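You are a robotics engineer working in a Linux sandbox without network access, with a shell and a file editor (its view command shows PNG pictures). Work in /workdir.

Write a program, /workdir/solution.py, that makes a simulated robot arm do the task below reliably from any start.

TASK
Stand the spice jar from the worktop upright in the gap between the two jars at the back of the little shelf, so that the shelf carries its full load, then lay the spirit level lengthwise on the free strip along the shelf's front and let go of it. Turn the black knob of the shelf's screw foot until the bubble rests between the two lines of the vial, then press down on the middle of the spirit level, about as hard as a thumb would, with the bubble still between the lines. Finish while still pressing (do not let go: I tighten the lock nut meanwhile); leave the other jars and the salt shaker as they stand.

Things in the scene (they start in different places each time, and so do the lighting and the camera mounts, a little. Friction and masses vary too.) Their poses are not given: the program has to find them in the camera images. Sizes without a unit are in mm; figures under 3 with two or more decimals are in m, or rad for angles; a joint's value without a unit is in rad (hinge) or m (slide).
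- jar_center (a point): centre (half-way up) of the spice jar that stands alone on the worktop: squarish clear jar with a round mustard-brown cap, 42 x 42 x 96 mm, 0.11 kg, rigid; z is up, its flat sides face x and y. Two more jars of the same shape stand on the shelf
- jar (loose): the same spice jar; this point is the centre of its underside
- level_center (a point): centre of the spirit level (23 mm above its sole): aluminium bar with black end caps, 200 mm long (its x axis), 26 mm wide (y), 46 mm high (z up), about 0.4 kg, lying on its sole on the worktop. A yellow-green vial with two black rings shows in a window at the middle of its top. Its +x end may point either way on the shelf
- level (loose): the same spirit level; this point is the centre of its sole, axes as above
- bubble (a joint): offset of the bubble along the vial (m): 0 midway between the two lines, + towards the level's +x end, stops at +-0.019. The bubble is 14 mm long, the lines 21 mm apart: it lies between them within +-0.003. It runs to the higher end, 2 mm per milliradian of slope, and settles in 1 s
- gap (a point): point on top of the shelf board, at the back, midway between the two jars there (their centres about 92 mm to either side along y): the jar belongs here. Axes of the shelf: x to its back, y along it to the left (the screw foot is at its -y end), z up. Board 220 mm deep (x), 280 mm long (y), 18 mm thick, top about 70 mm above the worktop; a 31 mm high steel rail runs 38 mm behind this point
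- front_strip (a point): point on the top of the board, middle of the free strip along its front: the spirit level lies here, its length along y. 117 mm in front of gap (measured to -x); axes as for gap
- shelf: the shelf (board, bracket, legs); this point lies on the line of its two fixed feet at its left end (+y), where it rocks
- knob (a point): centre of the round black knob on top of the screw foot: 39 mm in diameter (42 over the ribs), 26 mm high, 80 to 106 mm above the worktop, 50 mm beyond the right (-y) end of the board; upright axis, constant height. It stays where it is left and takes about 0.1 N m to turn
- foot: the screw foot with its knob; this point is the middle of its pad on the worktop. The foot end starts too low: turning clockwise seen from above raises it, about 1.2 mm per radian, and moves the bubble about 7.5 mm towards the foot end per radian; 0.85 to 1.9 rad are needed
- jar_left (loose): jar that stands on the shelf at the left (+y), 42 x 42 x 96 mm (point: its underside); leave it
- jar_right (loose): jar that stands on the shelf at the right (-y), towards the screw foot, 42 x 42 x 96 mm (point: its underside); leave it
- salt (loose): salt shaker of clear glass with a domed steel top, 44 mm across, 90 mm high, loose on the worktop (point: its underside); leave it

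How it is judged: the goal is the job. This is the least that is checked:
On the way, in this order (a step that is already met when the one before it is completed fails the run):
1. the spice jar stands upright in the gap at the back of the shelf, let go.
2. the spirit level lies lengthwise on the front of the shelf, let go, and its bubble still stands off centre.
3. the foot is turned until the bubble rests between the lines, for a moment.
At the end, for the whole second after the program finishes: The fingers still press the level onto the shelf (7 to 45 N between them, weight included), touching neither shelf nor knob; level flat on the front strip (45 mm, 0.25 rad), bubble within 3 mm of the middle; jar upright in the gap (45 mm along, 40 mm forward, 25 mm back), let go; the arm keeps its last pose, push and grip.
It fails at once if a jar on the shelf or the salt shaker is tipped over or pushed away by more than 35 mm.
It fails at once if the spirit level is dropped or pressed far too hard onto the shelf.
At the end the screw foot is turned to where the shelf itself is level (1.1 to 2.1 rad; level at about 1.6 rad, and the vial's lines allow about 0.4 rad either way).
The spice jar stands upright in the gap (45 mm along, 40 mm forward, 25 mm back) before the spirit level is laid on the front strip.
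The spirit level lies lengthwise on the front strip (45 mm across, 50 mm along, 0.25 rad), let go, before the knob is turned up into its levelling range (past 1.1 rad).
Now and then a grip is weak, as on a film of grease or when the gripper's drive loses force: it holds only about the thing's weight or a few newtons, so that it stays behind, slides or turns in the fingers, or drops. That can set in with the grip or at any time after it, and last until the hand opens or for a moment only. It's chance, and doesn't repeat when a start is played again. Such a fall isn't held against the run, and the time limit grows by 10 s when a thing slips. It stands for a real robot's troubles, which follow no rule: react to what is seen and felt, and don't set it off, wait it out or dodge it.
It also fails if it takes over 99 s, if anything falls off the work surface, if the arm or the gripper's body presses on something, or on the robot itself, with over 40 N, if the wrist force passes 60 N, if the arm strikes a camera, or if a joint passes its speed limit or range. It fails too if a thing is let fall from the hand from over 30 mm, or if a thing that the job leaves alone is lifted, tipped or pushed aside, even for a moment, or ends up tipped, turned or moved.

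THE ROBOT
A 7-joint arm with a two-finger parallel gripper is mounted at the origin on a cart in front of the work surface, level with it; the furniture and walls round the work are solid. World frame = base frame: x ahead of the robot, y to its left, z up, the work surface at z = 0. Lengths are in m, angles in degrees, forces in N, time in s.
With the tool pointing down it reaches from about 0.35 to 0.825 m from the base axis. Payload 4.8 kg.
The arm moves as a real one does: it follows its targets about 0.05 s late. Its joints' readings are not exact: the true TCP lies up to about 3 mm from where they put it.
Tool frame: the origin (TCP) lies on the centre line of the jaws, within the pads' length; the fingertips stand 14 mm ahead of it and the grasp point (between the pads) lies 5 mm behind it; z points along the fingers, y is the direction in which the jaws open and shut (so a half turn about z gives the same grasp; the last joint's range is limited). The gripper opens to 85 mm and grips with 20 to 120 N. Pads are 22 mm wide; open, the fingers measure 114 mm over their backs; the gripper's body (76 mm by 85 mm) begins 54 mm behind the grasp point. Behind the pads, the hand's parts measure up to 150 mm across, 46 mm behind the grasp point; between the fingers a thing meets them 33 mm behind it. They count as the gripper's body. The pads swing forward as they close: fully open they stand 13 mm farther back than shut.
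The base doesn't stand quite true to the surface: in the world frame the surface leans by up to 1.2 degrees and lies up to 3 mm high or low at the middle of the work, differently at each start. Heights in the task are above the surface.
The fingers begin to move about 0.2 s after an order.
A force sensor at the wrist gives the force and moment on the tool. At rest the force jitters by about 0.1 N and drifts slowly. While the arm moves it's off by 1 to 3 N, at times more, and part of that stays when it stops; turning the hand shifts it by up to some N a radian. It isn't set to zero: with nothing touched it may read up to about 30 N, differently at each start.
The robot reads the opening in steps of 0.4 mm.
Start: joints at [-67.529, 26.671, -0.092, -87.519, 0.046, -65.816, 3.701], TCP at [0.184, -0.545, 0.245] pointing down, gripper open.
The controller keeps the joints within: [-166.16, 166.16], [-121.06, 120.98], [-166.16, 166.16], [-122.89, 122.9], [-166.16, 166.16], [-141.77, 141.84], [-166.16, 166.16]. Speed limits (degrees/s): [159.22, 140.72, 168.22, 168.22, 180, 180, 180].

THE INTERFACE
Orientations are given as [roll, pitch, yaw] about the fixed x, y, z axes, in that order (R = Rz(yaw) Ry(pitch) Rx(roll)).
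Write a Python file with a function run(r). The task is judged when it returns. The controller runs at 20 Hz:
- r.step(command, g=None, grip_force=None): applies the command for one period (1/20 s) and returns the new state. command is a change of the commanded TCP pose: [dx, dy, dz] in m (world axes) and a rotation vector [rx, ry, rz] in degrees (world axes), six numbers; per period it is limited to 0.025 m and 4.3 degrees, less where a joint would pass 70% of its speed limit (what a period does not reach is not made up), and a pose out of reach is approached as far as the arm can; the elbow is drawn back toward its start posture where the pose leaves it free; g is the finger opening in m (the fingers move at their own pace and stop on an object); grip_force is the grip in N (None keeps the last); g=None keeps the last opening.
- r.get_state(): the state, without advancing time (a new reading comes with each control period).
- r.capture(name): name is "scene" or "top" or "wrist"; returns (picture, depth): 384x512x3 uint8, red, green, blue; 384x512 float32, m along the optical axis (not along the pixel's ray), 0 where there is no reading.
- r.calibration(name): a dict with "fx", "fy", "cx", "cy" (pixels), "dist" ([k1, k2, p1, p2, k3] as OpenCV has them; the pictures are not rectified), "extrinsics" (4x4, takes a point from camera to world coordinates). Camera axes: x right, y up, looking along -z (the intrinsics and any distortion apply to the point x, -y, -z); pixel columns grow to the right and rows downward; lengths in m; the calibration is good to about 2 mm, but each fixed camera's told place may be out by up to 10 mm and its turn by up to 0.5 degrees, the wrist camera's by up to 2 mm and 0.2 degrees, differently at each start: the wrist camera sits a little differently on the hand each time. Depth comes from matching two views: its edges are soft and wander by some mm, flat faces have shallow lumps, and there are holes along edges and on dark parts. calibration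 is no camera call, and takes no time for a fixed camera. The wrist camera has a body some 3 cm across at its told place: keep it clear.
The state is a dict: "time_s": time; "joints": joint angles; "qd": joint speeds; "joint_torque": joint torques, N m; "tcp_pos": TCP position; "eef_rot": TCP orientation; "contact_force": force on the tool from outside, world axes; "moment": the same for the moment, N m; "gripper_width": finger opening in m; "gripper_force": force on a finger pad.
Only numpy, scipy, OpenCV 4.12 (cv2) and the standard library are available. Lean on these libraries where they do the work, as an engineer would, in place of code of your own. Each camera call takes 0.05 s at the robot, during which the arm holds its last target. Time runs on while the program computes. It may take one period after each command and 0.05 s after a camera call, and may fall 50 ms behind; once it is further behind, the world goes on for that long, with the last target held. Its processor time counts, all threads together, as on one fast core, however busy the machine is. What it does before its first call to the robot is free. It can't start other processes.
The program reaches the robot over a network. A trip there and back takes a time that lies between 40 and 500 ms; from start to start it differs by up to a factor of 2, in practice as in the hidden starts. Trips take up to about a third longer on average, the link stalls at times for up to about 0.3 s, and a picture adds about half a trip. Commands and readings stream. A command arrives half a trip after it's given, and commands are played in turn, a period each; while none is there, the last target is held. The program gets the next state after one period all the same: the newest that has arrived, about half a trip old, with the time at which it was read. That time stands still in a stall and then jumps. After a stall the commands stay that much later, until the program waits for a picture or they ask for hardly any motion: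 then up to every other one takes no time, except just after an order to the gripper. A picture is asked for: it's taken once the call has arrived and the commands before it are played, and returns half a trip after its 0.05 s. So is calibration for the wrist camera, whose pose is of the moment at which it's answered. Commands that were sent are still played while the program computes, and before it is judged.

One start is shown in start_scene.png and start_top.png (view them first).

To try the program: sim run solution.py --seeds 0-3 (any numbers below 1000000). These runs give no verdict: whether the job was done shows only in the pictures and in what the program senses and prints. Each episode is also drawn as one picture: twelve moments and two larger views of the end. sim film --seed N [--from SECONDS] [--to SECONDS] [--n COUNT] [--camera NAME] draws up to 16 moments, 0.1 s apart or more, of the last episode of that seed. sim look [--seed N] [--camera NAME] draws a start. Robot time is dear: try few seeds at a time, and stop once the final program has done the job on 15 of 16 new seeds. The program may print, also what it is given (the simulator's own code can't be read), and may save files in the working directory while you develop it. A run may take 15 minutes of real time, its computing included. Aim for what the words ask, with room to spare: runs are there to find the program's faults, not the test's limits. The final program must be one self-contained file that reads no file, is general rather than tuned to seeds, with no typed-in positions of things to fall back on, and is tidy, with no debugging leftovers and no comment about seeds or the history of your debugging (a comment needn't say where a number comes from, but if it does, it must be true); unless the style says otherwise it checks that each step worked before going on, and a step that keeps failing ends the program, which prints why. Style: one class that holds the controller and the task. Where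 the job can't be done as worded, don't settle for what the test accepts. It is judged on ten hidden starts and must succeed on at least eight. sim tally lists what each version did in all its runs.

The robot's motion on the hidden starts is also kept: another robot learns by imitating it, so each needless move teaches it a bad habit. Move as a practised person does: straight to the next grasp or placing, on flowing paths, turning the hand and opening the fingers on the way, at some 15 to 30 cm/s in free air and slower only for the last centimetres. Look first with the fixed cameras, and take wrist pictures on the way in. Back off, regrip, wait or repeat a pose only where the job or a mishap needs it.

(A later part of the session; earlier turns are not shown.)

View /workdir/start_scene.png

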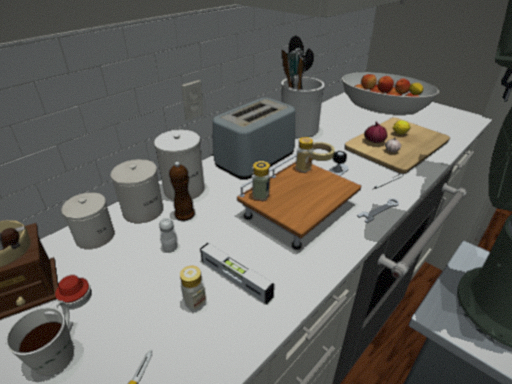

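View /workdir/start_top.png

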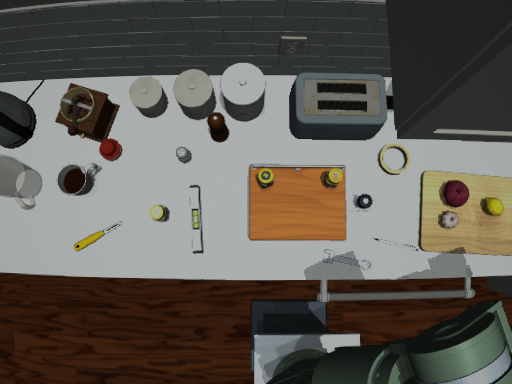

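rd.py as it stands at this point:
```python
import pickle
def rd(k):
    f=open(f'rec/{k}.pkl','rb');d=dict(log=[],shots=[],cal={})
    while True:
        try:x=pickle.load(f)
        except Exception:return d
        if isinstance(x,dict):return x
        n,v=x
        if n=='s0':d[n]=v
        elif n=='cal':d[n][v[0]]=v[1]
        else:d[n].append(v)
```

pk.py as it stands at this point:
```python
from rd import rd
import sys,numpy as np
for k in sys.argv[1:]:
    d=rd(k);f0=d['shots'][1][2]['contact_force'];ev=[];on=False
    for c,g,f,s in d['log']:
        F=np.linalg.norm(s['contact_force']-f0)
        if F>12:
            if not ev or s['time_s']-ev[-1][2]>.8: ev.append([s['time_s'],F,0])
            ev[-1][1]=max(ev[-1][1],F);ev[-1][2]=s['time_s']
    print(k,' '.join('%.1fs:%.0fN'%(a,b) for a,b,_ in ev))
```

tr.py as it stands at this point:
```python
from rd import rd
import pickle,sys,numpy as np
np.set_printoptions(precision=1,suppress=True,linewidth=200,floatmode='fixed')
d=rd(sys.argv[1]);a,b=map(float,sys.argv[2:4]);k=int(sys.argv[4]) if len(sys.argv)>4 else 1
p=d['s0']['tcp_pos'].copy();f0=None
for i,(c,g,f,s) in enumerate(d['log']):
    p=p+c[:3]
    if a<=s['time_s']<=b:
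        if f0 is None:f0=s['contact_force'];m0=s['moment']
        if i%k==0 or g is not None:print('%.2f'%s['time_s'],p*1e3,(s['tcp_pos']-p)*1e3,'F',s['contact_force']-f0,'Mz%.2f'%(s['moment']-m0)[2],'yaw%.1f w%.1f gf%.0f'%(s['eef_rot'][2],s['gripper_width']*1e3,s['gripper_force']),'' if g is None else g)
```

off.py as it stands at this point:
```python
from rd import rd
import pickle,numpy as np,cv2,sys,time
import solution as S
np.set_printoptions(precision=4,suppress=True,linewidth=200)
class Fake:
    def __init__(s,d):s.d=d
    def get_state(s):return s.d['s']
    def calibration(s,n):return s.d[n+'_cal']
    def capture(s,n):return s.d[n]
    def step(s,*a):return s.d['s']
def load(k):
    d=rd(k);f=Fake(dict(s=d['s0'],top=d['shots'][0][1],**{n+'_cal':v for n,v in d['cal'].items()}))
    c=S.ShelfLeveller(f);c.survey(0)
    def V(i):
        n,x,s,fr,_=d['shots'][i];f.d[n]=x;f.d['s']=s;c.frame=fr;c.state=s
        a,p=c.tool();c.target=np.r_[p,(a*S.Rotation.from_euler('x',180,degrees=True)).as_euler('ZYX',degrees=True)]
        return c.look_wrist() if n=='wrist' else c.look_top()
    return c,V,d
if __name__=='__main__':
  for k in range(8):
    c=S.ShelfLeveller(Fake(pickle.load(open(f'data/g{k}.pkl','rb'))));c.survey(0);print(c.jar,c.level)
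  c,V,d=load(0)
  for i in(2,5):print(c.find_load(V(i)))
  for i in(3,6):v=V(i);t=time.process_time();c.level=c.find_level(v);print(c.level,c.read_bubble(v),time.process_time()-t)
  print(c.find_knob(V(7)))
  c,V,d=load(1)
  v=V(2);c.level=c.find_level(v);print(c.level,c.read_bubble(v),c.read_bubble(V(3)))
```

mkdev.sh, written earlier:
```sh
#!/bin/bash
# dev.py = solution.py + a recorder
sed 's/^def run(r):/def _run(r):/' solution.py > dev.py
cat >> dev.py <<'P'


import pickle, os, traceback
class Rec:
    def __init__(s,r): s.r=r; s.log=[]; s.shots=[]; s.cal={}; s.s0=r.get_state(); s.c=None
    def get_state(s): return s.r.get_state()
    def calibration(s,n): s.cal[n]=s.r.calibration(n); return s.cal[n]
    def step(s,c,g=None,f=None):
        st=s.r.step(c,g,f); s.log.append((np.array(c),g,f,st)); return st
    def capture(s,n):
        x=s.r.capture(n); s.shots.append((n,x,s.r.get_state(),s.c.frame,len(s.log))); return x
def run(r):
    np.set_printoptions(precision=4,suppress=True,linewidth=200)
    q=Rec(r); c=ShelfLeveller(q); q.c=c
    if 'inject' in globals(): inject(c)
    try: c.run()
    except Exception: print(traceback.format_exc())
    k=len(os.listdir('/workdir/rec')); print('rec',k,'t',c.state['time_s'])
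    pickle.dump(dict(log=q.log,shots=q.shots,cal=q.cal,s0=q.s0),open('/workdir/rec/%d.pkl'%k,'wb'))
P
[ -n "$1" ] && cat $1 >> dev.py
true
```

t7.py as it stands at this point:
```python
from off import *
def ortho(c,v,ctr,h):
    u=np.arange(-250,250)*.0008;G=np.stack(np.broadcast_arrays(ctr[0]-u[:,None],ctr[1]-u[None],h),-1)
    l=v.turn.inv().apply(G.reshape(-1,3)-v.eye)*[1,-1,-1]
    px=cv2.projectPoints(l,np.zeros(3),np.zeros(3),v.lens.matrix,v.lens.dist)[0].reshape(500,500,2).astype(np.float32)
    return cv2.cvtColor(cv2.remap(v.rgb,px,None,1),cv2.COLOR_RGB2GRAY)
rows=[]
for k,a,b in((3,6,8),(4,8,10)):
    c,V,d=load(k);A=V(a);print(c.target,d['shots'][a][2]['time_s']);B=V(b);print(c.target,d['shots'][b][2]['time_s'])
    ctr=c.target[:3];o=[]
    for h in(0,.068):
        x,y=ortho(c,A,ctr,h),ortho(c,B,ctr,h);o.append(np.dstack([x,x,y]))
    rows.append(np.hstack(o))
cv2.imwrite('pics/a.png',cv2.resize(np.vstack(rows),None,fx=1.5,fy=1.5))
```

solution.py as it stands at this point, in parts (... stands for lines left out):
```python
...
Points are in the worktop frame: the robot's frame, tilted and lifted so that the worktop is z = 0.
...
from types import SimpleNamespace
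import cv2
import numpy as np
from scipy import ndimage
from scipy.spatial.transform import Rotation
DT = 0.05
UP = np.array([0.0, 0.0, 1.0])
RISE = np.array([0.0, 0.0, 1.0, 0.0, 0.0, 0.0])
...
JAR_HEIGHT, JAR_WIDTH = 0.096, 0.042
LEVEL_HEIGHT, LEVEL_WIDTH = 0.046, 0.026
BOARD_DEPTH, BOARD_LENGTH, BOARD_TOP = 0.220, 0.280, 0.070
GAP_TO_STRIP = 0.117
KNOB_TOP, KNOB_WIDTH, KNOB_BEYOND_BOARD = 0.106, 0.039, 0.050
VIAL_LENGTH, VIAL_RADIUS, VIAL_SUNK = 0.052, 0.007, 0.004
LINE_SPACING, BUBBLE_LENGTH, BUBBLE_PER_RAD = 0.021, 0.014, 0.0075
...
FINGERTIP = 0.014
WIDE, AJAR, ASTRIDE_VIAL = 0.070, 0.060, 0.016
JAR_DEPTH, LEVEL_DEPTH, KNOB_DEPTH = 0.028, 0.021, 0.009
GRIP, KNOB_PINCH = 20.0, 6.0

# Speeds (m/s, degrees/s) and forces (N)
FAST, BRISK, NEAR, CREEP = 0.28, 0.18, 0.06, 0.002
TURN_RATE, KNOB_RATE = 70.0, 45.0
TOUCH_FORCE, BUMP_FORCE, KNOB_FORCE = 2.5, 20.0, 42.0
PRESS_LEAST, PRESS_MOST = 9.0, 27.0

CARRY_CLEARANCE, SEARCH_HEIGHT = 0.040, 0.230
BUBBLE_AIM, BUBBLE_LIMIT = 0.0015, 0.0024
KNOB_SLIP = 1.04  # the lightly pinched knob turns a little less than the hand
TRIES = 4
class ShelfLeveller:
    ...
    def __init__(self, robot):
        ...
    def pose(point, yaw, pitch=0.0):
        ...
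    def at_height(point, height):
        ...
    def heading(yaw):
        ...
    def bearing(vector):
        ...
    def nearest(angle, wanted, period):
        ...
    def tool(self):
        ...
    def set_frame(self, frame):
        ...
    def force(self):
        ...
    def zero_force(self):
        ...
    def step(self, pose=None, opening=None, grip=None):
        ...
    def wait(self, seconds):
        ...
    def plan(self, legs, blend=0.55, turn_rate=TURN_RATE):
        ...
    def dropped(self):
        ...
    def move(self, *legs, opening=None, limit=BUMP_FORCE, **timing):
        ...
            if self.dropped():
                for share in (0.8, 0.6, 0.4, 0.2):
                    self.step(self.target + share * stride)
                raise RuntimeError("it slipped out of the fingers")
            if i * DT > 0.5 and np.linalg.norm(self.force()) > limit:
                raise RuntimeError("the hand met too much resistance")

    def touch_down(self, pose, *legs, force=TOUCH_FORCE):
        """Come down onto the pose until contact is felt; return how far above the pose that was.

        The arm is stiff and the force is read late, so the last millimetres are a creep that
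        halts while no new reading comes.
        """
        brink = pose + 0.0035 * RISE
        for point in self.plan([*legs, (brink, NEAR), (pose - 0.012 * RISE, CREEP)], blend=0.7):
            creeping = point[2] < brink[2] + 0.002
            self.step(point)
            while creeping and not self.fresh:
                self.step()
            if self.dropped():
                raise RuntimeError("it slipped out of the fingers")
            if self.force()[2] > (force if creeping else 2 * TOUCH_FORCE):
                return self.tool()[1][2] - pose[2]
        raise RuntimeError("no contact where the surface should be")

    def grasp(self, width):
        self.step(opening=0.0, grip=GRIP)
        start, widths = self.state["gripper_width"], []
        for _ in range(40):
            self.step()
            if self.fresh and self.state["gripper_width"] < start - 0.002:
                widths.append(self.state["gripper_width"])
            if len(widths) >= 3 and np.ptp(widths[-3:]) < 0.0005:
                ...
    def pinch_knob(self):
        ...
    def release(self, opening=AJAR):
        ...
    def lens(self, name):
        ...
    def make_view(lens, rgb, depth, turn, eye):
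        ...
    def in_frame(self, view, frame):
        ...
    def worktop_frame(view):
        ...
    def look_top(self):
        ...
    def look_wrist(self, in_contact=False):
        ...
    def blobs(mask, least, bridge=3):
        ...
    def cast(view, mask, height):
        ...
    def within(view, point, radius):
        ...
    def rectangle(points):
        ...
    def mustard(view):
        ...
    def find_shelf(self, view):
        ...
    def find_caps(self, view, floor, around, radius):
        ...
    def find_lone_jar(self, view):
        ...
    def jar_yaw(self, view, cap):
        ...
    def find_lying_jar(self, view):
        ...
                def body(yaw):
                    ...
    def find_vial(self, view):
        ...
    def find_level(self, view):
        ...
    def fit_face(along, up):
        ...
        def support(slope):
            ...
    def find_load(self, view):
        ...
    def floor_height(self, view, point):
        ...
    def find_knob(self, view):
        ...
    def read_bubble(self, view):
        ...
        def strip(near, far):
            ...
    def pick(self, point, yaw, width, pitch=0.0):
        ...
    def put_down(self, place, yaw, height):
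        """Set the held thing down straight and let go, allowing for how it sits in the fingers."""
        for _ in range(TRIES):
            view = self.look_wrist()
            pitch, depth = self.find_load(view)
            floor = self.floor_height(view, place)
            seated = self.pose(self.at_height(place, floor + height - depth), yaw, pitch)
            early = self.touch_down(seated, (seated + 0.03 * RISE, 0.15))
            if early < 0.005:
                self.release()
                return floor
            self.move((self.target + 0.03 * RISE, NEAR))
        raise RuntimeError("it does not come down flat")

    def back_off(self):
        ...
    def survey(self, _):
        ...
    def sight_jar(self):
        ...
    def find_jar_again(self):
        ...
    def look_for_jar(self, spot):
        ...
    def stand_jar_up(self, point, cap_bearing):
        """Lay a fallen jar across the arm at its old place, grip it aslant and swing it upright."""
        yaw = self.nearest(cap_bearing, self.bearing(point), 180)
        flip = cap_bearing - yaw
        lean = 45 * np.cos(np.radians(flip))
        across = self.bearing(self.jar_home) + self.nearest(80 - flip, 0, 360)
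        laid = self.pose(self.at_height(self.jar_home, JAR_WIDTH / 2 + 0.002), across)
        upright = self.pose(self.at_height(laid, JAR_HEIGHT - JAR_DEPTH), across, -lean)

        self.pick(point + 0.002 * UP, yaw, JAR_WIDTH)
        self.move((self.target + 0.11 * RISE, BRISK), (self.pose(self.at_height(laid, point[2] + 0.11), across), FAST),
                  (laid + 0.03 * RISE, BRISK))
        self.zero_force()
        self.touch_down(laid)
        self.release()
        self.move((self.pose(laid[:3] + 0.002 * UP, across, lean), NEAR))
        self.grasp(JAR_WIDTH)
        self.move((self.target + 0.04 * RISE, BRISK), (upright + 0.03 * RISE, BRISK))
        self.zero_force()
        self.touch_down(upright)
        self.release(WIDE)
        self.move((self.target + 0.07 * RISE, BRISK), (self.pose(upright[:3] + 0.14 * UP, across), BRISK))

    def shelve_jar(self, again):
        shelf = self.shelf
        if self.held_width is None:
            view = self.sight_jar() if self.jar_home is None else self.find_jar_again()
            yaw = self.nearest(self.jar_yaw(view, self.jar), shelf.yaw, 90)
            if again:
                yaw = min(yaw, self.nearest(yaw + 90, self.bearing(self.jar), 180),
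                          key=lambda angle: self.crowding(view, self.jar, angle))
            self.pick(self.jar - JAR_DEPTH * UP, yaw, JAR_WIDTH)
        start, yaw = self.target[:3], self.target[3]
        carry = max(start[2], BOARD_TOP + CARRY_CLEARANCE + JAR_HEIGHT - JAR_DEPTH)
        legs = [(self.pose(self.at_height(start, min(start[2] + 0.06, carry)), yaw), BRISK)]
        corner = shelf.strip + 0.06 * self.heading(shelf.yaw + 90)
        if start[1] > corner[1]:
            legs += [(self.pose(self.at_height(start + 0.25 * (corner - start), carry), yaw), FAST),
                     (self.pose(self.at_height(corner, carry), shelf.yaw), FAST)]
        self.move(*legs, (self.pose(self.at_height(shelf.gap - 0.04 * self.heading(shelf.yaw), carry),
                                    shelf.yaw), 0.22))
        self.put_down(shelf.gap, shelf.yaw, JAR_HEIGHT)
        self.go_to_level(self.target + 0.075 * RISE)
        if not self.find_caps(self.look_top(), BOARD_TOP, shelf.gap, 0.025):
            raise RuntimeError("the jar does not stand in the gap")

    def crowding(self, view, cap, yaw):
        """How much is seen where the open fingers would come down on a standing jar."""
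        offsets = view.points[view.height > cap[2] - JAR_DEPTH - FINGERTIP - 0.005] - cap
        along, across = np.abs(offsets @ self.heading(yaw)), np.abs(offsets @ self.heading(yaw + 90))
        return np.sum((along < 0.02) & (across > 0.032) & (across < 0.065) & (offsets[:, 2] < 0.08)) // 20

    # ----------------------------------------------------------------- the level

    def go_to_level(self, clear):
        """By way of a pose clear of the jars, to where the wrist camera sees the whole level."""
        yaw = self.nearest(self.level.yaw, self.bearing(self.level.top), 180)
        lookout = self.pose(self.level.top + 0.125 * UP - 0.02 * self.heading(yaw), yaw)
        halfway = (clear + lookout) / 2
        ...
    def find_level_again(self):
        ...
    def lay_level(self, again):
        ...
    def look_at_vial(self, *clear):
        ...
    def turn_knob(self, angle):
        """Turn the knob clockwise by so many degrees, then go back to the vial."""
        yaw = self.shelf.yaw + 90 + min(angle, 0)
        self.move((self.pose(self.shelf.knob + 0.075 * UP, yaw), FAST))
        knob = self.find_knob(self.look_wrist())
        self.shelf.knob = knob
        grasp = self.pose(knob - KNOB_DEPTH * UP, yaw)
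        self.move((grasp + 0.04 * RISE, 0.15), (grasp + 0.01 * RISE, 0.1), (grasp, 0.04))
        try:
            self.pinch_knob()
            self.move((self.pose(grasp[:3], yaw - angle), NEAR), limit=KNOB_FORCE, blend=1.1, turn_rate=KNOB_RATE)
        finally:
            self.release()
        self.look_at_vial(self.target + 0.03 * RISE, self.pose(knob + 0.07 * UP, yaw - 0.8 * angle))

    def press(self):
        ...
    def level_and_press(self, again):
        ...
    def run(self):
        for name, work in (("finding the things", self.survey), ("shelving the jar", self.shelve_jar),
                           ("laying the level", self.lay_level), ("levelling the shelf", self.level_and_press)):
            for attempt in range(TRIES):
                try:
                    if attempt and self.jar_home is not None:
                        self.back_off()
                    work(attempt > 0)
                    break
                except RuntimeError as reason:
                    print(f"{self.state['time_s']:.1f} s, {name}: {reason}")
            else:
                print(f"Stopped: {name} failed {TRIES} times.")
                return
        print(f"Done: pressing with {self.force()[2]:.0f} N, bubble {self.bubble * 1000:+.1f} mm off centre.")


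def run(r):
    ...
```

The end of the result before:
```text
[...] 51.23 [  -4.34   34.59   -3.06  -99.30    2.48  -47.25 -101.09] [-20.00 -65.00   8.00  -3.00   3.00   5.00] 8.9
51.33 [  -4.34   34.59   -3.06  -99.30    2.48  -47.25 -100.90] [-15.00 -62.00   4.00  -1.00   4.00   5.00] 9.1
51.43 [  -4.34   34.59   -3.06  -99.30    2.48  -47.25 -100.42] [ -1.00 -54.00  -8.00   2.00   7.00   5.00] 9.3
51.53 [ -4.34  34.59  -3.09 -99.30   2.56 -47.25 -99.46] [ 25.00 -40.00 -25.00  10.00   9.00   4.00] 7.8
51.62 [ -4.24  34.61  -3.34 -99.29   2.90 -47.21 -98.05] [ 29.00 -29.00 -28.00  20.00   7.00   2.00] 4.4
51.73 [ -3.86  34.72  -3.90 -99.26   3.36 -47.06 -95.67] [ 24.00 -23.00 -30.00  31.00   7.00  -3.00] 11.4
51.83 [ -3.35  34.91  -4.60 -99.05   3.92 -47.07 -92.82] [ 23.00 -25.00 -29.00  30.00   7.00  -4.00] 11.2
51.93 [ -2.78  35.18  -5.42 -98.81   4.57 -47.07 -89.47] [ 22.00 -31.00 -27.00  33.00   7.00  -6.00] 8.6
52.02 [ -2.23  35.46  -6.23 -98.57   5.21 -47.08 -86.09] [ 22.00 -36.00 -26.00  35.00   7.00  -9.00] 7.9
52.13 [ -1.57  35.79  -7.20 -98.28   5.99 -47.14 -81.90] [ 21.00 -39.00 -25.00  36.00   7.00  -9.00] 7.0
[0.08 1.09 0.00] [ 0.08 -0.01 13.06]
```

```bash
cd /workdir; python3 - <<'E'
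exec(open('ed.py').read())
repf('touch_down','    def grasp','''    def touch_down(self, pose, *legs, force=TOUCH_FORCE):
        """Come down onto the pose until contact is felt; return how far above the pose that was.

        The arm is stiff and the force is read late, so the last millimetres are a creep that
        halts while no new reading comes. Until contact the force's zero follows its drift.
        """
        brink = pose + 0.0035 * RISE
        for point in self.plan([*legs, (brink, NEAR), (pose - 0.010 * RISE, CREEP)], blend=0.7):
            self.step(point)
            while point[2] < brink[2] and not self.fresh:
                self.step()
            if self.dropped():
                raise RuntimeError("it slipped out of the fingers")
            above, push = self.tool()[1][2] - pose[2], self.force()[2]
            if push > (force if above < 0.005 else 2 * TOUCH_FORCE):
                return above
            if push < TOUCH_FORCE / 2:
                self.force_zero += 0.15 * (self.state["contact_force"] - self.force_zero)
        raise RuntimeError("no contact where the surface should be")

''')
rep('''                  (laid + 0.03 * RISE, BRISK))
''','''                  (laid + 0.03 * RISE, BRISK))
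        self.wait(0.3)
''')
rep('''(upright + 0.03 * RISE, BRISK))
''','''(upright + 0.03 * RISE, BRISK))
        self.wait(0.3)
''')
rep('''        self.move((self.pose(self.shelf.knob + 0.075 * UP, yaw), FAST))''','''        self.move((self.pose(self.shelf.knob + 0.075 * UP, yaw), FAST), opening=WIDE)''')
rep('''        grasp = self.pose(knob - KNOB_DEPTH * UP, yaw)
        self.move((grasp + 0.04 * RISE, 0.15), (grasp + 0.01 * RISE, 0.1), (grasp, 0.04))
''','''        # Ending the descent outwards takes up the joints' friction the way the turn will move them.
        outwards = self.heading(self.bearing(knob))
        grasp = self.pose(knob - KNOB_DEPTH * UP + 0.001 * outwards, yaw)
        before = self.pose(grasp[:3] + 0.015 * UP - 0.008 * outwards, yaw)
        self.move((before + 0.02 * RISE, 0.15), (before, 0.08), (grasp, 0.035))
''')
rep("2.5, 20.0, 42.0","2.5, 20.0, 45.0")
# split the jar step so that a jar which already stands in the gap is left there
repf('shelve_jar','    def crowding','''    def shelve_jar(self, again):
        shelf = self.shelf
        if self.held_width is None:
            view = self.sight_jar() if self.jar_home is None else self.find_jar_again()
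            if np.linalg.norm(self.jar - JAR_HEIGHT * UP - shelf.gap) < 0.018:
                self.go_to_level(self.target)
                return
            yaw = self.nearest(self.jar_yaw(view, self.jar), shelf.yaw, 90)
            if again:
                yaw = min(yaw, self.nearest(yaw + 90, self.bearing(self.jar), 180),
                          key=lambda angle: self.crowding(view, self.jar, angle))
            self.pick(self.jar - JAR_DEPTH * UP, yaw, JAR_WIDTH)
        self.carry_jar()
        self.put_down(shelf.gap, shelf.yaw, JAR_HEIGHT)
        self.go_to_level(self.target + 0.075 * RISE)
        if not self.find_caps(self.look_top(), BOARD_TOP, shelf.gap, 0.025):
            raise RuntimeError("the jar does not stand in the gap")

    def carry_jar(self):
        """Lift the jar and bring it round the left jar to just before the gap."""
        shelf, start, yaw = self.shelf, self.target[:3], self.target[3]
        carry = max(start[2], BOARD_TOP + CARRY_CLEARANCE + JAR_HEIGHT - JAR_DEPTH)
        legs = [(self.pose(self.at_height(start, min(start[2] + 0.06, carry)), yaw), BRISK)]
        corner = shelf.strip + 0.06 * self.heading(shelf.yaw + 90)
        if start[1] > corner[1]:
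            legs += [(self.pose(self.at_height(start + 0.25 * (corner - start), carry), yaw), FAST),
                     (self.pose(self.at_height(corner, carry), shelf.yaw), FAST)]
        before_gap = self.at_height(shelf.gap - 0.04 * self.heading(shelf.yaw), carry)
        self.move(*legs, (self.pose(before_gap, shelf.yaw), 0.22))

''')
save()
E
cat > t8.py <<'E'
from rd import rd
import numpy as np
from scipy.spatial.transform import Rotation as Ro
for k in(9,10):
    best=9;low=9
    for c,g,f,s in rd(k)['log']:
        q=np.radians(s['joints'])*[1,1,1,-1,1,-1,1];R=Ro.identity();Rs=[]
        for j in range(7):R=R*Ro.from_euler('zy'[j%2],q[j]);Rs.append(R)
        sh=np.array([0,0,.3471])+Rs[0].apply([0,.1096,0]);el=sh+Rs[1].apply([0,0,.4634])+Rs[2].apply([0,-.0833,0]);wr=el+Rs[3].apply([0,0,.4012])
        pts=np.r_[np.linspace(el,wr,10),np.linspace(el,el+Rs[2].apply([0,.14,0]),4),np.linspace(wr,wr+Rs[4].apply([0,.08,0]),4)]
        best=min(best,np.linalg.norm(pts-[.103,.668,.618],axis=1).min());low=min(low,pts[:,2].min())
    J=np.array([s['joints'] for *_,s in rd(k)['log']]);print(best,low,J.min(0).round(),J.max(0).round())
E
python3 t8.py; ./mkdev.sh; sim run dev.py --seeds 7-9; sim run dev.py --seeds 0-0;  python3 pk.py 11 12 13 14
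```

```text
0.24699934880852997 0.20741750016230837 [ -68.    7.  -14. -114.  -30.  -74. -116.] [ 70.  70.  27. -65.  31. -39.  51.]
0.23689642877045744 0.19779643497740962 [ -68.    4.  -17. -118.  -28.  -78. -101.] [ 66.  74.  26. -56.  28. -41. 132.]
seed 7: ran (47.25 s, 0.05 s of it while the program computed)
  peaks (forces smoothed over 0.04 s; joint_speed as a share of its limit): {'wrist_N': 48.8, 'joint_speed': 0.48}
  printed:
    rec 11
      9.9 find_load [-1.3023  0.0279]  
      12.4 touch_down 0.002 [-0.1 -0.1  2.9] 
      20.6 find_load [-0.1473  0.0211]  
      22.9 touch_down 0.0016 [-1.6  0.3  5.7] 
      24.6 read_bubble 0.0122  
      28.2 pinch_knob None [-1.2  3.6  4.2] 9.88062858581543
      34.2 read_bubble -0.0019  
      37.8 pinch_knob None [-9.9  1.6 10.2] 10.021023005247116
    39.0 s, levelling the shelf: the hand met too much resistance
      41.7 read_bubble -0.0013  
      45.1 touch_down 0.001 [-1.   0.6  8.9] 
      45.9 read_bubble -0.0013  
    Done: pressing with 22 N, bubble -1.3 mm off centre.
seed 8: ran (39.13 s)
  peaks (forces smoothed over 0.04 s; joint_speed as a share of its limit): {'wrist_N': 25.85, 'joint_speed': 0.47}
  printed:
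    rec 13
      10.0 find_load [-0.5723  0.0233]  
      13.2 touch_down 0.0002 [0.  0.4 3.1] 
      21.1 find_load [-0.0319  0.0196]  
      23.8 touch_down 0.0007 [-2.2  0.1  8.7] 
      25.3 read_bubble 0.0076  
      29.0 pinch_knob None [-4.7  0.9  3.9] 9.517707601189613
      33.7 read_bubble -0.0012  
      37.3 touch_down -0.0002 [-1.6  0.5  8. ] 
      37.8 read_bubble -0.0014  
    Done: pressing with 13 N, bubble -1.4 mm off centre.
seed 9: ran (38.63 s)
  peaks (forces smoothed over 0.04 s; joint_speed as a share of its limit): {'wrist_N': 13.25, 'joint_speed': 0.51}
  printed:
    rec 12
      10.1 find_load [-0.7712  0.0258]  
      13.1 touch_down 0.0007 [0.6 0.3 7.8] 
      20.9 find_load [-0.0528  0.0201]  
      23.4 touch_down 0.0013 [-1.6 -0.   8.7] 
      24.9 read_bubble 0.009  
    26.3 s, levelling the shelf: the knob is not where it should be
      28.5 read_bubble 0.0087  
    29.9 s, levelling the shelf: the knob is not where it should be
      32.1 read_bubble 0.0089  
    33.5 s, levelling the shelf: the knob is not where it should be
      35.8 read_bubble 0.0086  
    37.3 s, levelling the shelf: the knob is not where it should be
    Stopped: levelling the shelf failed 4 times.
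seed 7 drawn, picture: /workdir/pics/film_27_7.png
seed 8 drawn, picture: /workdir/pics/film_27_8.png
seed 9 drawn, picture: /workdir/pics/film_27_9.png
3 run
seed 0: ran (46.25 s)
  peaks (forces smoothed over 0.04 s; joint_speed as a share of its limit): {'wrist_N': 42.58, 'joint_speed': 0.53}
  printed:
    rec 14
      9.8 find_load [-1.1756  0.0266]  
      12.4 touch_down 0.001 [-0.2  0.4  4. ] 
      20.2 find_load [0.8182 0.0194]  
      22.9 touch_down 0.0008 [-0.2 -0.8  2.6] 
      24.5 read_bubble 0.008  
      28.2 pinch_knob None [ -4.7   4.4 -10.8] 9.6785319596529
      33.4 read_bubble -0.0016  
      37.0 pinch_knob None [-3.   1.3  5.5] 9.459581226110458
      40.4 read_bubble -0.001  
      44.4 touch_down -0.0004 [-3.6  0.7 12.1] 
      44.9 read_bubble -0.0009  
    Done: pressing with 25 N, bubble -0.9 mm off centre.
seed 0 drawn, picture: /workdir/pics/film_28_0.png
1 run
11 7.2s:18N 12.8s:14N 17.9s:14N 23.0s:16N 28.7s:27N 37.7s:50N
12 18.1s:14N 23.4s:14N
13 23.9s:15N 29.6s:26N
14 6.9s:14N 17.4s:29N 28.2s:27N 37.4s:43N 44.4s:12N
```

```bash
cd /workdir; python3 tr.py 11 27.6 32.2 3; echo; python3 tr.py 14 27.6 31.4 3;echo; python3 tr.py 11 37.2 39 2; cat > t9.py <<'E'
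from off import *
o=[]
for k in(0,2,3,4,5,6,7,8,9,10,11,12,13,14):
    c,V,d=load(k)
    for i,x in enumerate(d['shots']):
        if x[0]=='wrist' and x[2]['tcp_pos'][1]<-.06:
            o.append(cv2.resize(x[1][0][150:290,165:305,::-1],None,fx=2,fy=2));cv2.putText(o[-1],f'{k}:{i}',(5,20),0,.7,(0,0,255),2);break
cv2.imwrite('pics/a.png',np.vstack([np.hstack(o[:7]),np.hstack(o[7:14])]))
E
python3 t9.py
```

View /workdir/pics/a.png

```text
27.67 [ 497.3 -100.8   94.4] [-0.8 -0.2 -0.3] F [ 0.0  0.1 -0.2] Mz0.01 yaw82.0 w69.9 gf0 
27.82 [ 497.3 -100.8   94.4] [-0.7 -0.1 -0.3] F [-0.0  0.0 -0.0] Mz0.01 yaw82.0 w69.9 gf0 
27.96 [ 497.3 -100.8   94.4] [-0.5  0.0 -0.2] F [-0.2 -0.2 -0.5] Mz0.00 yaw82.0 w52.2 gf0 
28.12 [ 497.3 -100.8   94.4] [-0.3  0.1 -0.2] F [-1.8  0.1  3.8] Mz0.00 yaw82.0 w38.5 gf10 
28.27 [ 497.3 -100.8   94.4] [-0.3  0.0 -0.2] F [-2.7  2.4  6.9] Mz0.02 yaw82.0 w38.5 gf10 
28.42 [ 497.3 -100.8   94.4] [-0.3  0.0 -0.2] F [-2.8  3.9  7.6] Mz0.03 yaw82.0 w38.5 gf10 
28.57 [ 497.3 -100.8   94.4] [-0.3  0.0 -0.2] F [-3.1  4.3  7.8] Mz0.11 yaw81.7 w38.5 gf10 
28.72 [ 497.3 -100.8   94.4] [-0.1 -0.1 -0.1] F [-11.7   5.0   0.4] Mz0.15 yaw80.7 w38.5 gf10 
28.87 [ 497.3 -100.8   94.4] [-0.3 -0.9  0.7] F [-13.2   5.2 -15.3] Mz0.12 yaw77.8 w38.5 gf10 
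29.02 [ 497.3 -100.8   94.4] [-0.5 -1.7  1.3] F [-20.6   2.6 -15.7] Mz0.21 yaw73.3 w38.5 gf11 
29.17 [ 497.3 -100.8   94.4] [-0.9 -1.7  1.1] F [-21.4   4.4  -6.7] Mz0.22 yaw67.5 w38.5 gf11 
29.32 [ 497.3 -100.8   94.4] [-1.1 -1.6  1.0] F [-23.3   7.3  -0.0] Mz0.21 yaw60.9 w38.5 gf12 
29.47 [ 497.3 -100.8   94.4] [-1.1 -1.0  1.0] F [-22.5  11.4   2.4] Mz0.21 yaw54.2 w38.5 gf12 
29.62 [ 497.3 -100.8   94.4] [-0.9 -0.5  1.0] F [-22.5  13.6   3.5] Mz0.18 yaw47.5 w38.5 gf13 
29.77 [ 497.3 -100.8   94.4] [-0.6  0.0  1.0] F [-21.4  16.2   3.0] Mz0.16 yaw40.7 w38.5 gf13 
29.92 [ 497.3 -100.8   94.4] [-0.2  0.5  1.0] F [-18.8  19.1   1.8] Mz0.11 yaw34.0 w38.5 gf13 
30.07 [ 497.3 -100.8   94.4] [0.3 0.8 1.0] F [-15.7  22.0   1.0] Mz0.07 yaw27.3 w38.5 gf13 
30.22 [ 497.3 -100.8   94.4] [0.8 1.0 1.0] F [-13.1  21.5  -0.8] Mz0.04 yaw20.5 w38.5 gf12 
30.37 [ 497.3 -100.8   94.4] [1.2 1.0 1.0] F [-10.5  20.2  -3.1] Mz0.01 yaw13.8 w38.5 gf12 
30.51 [ 497.3 -100.8   94.4] [1.6 1.0 1.0] F [-8.1 20.6 -2.9] Mz-0.02 yaw7.4 w38.5 gf11 
30.67 [ 497.3 -100.8   94.4] [1.9 0.8 1.0] F [-6.3 20.1 -4.5] Mz-0.04 yaw0.4 w38.5 gf11 
30.82 [ 497.3 -100.8   94.4] [2.1 0.6 1.0] F [-6.2 17.4 -3.1] Mz-0.06 yaw-5.6 w38.5 gf11 
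30.97 [ 497.3 -100.8   94.4] [2.2 0.4 1.0] F [-5.6 17.7 -3.1] Mz-0.06 yaw-10.3 w38.5 gf11 
31.12 [ 497.3 -100.8   94.4] [2.2 0.4 1.0] F [-6.3 15.2 -2.0] Mz-0.06 yaw-13.4 w38.5 gf11 
31.27 [ 497.3 -100.8   94.4] [2.3 0.6 0.8] F [-11.1   4.6   8.5] Mz-0.04 yaw-15.1 w38.5 gf11 
31.42 [ 497.3 -100.8   94.4] [3.1 0.4 0.4] F [-12.4   3.0   7.3] Mz-0.17 yaw-15.4 w38.5 gf11 
31.47 [ 497.3 -100.8   94.4] [3.5 0.4 0.5] F [-15.2   1.4  -4.0] Mz-0.15 yaw-15.5 w38.5 gf11 0.06
31.57 [ 497.3 -100.8   94.4] [4.2 0.2 0.9] F [-10.2  -1.8 -11.8] Mz-0.20 yaw-15.5 w38.5 gf10 
31.72 [ 497.3 -100.8   94.4] [4.2 0.1 0.8] F [-9.5 -1.0 -8.6] Mz-0.18 yaw-15.5 w38.5 gf10 
31.87 [ 497.3 -100.8   94.5] [ 5.9 -0.1  1.5] F [ 0.8  1.2 -0.5] Mz-0.19 yaw-15.4 w57.7 gf0 
32.02 [ 497.3 -100.9   98.5] [ 2.5 -0.1 -2.9] F [ 0.3  1.0 -0.5] Mz-0.19 yaw-15.4 w59.9 gf0 
32.17 [ 497.1 -101.2  114.1] [  2.1  -0.6 -16.3] F [ 0.4  1.8 -1.6] Mz-0.19 yaw-15.4 w59.9 gf0 

27.72 [ 488.9 -138.4   98.5] [-1.0  0.3 -1.0] F [-0.1 -0.0 -0.3] Mz0.02 yaw78.1 w69.9 gf0 
27.86 [ 488.9 -138.4   98.5] [-0.9  0.4 -1.1] F [-0.2 -0.3 -0.3] Mz0.02 yaw78.0 w65.5 gf0 
28.01 [ 488.9 -138.4   98.5] [-0.8  0.6 -1.2] F [-0.2 -0.3 -0.2] Mz0.01 yaw78.0 w43.3 gf0 
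28.16 [ 488.9 -138.4   98.5] [-0.2  0.4 -0.8] F [ -4.9   4.3 -10.8] Mz-0.03 yaw78.0 w38.5 gf10 
28.31 [ 488.9 -138.4   98.5] [-0.1  0.4 -0.6] F [-10.6   3.5 -16.2] Mz0.02 yaw78.0 w38.5 gf10 
28.42 [ 488.9 -138.4   98.5] [-0.0  0.4 -0.6] F [-12.6   4.4 -12.9] Mz0.06 yaw78.0 w38.5 gf10 
28.42 [ 488.9 -138.4   98.5] [-0.0  0.4 -0.6] F [-12.6   4.4 -12.9] Mz0.06 yaw78.0 w38.5 gf10 
28.76 [ 488.9 -138.4   98.5] [-0.0  0.4 -0.6] F [-12.6   3.9 -12.6] Mz0.12 yaw77.7 w38.5 gf10 
28.91 [ 488.9 -138.4   98.5] [-0.0  0.3 -0.6] F [-12.1   4.6 -13.1] Mz0.12 yaw76.6 w38.5 gf10 
29.06 [ 488.9 -138.4   98.5] [-0.4 -1.1  0.2] F [-12.0   7.0 -14.0] Mz0.07 yaw74.1 w38.5 gf10 
29.22 [ 488.9 -138.4   98.5] [-0.8 -2.4  1.9] F [-19.0   2.5 -15.7] Mz0.20 yaw69.2 w38.5 gf10 
29.36 [ 488.9 -138.4   98.5] [-1.1 -2.6  2.1] F [-22.9   5.0  -9.0] Mz0.24 yaw63.7 w38.5 gf11 
29.51 [ 488.9 -138.4   98.5] [-1.3 -2.4  1.9] F [-24.9  10.6  -0.0] Mz0.24 yaw57.2 w38.5 gf12 
29.66 [ 488.9 -138.4   98.5] [-1.2 -1.8  1.9] F [-23.7  13.1   1.2] Mz0.25 yaw50.4 w38.5 gf13 
29.81 [ 488.9 -138.4   98.5] [-1.0 -1.3  1.9] F [-22.9  17.3   2.1] Mz0.23 yaw43.7 w38.5 gf13 
29.96 [ 488.9 -138.4   98.5] [-0.6 -0.9  1.9] F [-20.4  19.9   1.7] Mz0.20 yaw37.0 w38.5 gf13 
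30.11 [ 488.9 -138.4   98.5] [-0.2 -0.5  1.8] F [-19.5  20.9   3.2] Mz0.22 yaw30.4 w38.5 gf13 
30.15 [ 488.9 -138.4   98.5] [-0.0 -0.4  1.8] F [-18.9  21.6   3.1] Mz0.21 yaw28.6 w38.5 gf13 
30.41 [ 488.9 -138.4   98.5] [ 0.8 -0.1  1.8] F [-13.2  23.5   3.5] Mz0.18 yaw19.7 w38.5 gf13 
30.56 [ 488.9 -138.4   98.5] [ 1.1 -0.0  1.8] F [-12.6  23.2   2.4] Mz0.16 yaw16.7 w38.5 gf12 
30.71 [ 488.9 -138.4   98.5] [ 1.2 -0.0  1.8] F [-12.1  22.9   1.7] Mz0.17 yaw15.1 w38.5 gf12 0.06
30.86 [ 488.9 -138.4   98.5] [1.6 0.3 1.4] F [-12.0  15.3  16.2] Mz0.16 yaw14.5 w38.5 gf12 
31.01 [ 488.9 -138.4   98.5] [2.6 0.6 1.1] F [-14.5  14.4  11.3] Mz0.17 yaw14.5 w38.5 gf11 
31.16 [ 488.9 -138.4   98.5] [4.0 0.9 1.5] F [-12.2  14.3 -10.0] Mz0.12 yaw14.5 w38.5 gf10 
31.31 [ 488.9 -138.4   98.6] [ 6.3 -1.3  2.5] F [-0.0  2.3 -0.3] Mz0.06 yaw14.6 w57.7 gf0 

37.23 [ 497.1 -100.6   94.3] [-1.1  0.6 -0.4] F [0.0 0.0 0.0] Mz0.00 yaw67.2 w69.9 gf0 0.0384
37.33 [ 497.1 -100.6   94.3] [-0.6  0.3 -0.2] F [-0.1  0.3 -0.2] Mz-0.01 yaw67.1 w69.9 gf0 
37.43 [ 497.1 -100.6   94.3] [-0.5  0.3 -0.1] F [-0.2  0.3 -0.5] Mz-0.00 yaw67.1 w69.9 gf0 
37.53 [ 497.1 -100.6   94.3] [-0.2  0.3 -0.0] F [-0.5  0.5 -0.7] Mz-0.01 yaw67.1 w65.5 gf0 
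37.63 [ 497.1 -100.6   94.3] [0.1 0.3 0.1] F [-0.4  0.3 -0.4] Mz-0.02 yaw67.1 w50.7 gf0 
37.73 [ 497.1 -100.6   94.3] [0.1 0.5 0.1] F [-9.3  3.7  8.1] Mz0.04 yaw67.1 w38.9 gf7 
37.83 [ 497.1 -100.6   94.3] [0.1 0.5 0.1] F [-10.2   1.7   9.8] Mz0.03 yaw67.1 w38.5 gf10 
37.93 [ 497.1 -100.6   94.3] [0.1 0.5 0.1] F [-10.1   1.9   9.8] Mz0.02 yaw67.2 w38.5 gf10 
38.03 [ 497.1 -100.6   94.3] [0.1 0.5 0.1] F [-10.1   1.8   9.8] Mz-0.01 yaw67.2 w38.5 gf10 
38.13 [ 497.1 -100.6   94.3] [0.1 0.5 0.1] F [-10.0   2.1   9.8] Mz-0.05 yaw67.2 w38.5 gf10 
38.23 [ 497.1 -100.6   94.3] [0.1 0.5 0.1] F [-10.2   2.4  10.0] Mz-0.05 yaw67.5 w38.5 gf10 
38.33 [ 497.1 -100.6   94.3] [0.1 0.4 0.1] F [-9.3  7.0 10.4] Mz-0.02 yaw68.0 w38.5 gf10 
38.43 [ 497.1 -100.6   94.3] [ 0.2  0.2 -0.1] F [-13.5   8.6  13.9] Mz-0.00 yaw69.1 w38.5 gf11 
38.53 [ 497.1 -100.6   94.3] [ 0.6  0.7 -0.5] F [-25.6   7.4  22.8] Mz0.15 yaw70.6 w38.5 gf13 
38.63 [ 497.1 -100.6   94.3] [ 1.1  1.0 -0.4] F [-40.3  15.2  25.3] Mz0.12 yaw72.8 w38.5 gf22 0.06
38.73 [ 497.1 -100.6   94.3] [ 1.0  1.2 -0.4] F [-33.1  12.1  19.6] Mz0.09 yaw75.1 w38.5 gf18 
38.83 [ 497.1 -100.6   94.3] [ 1.0  1.3 -0.2] F [-31.3  11.1   4.9] Mz0.09 yaw75.4 w38.5 gf17 
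38.93 [ 497.1 -100.6   94.3] [1.9 1.1 0.1] F [ 0.1 -0.5  0.7] Mz0.00 yaw75.5 w43.3 gf0
```

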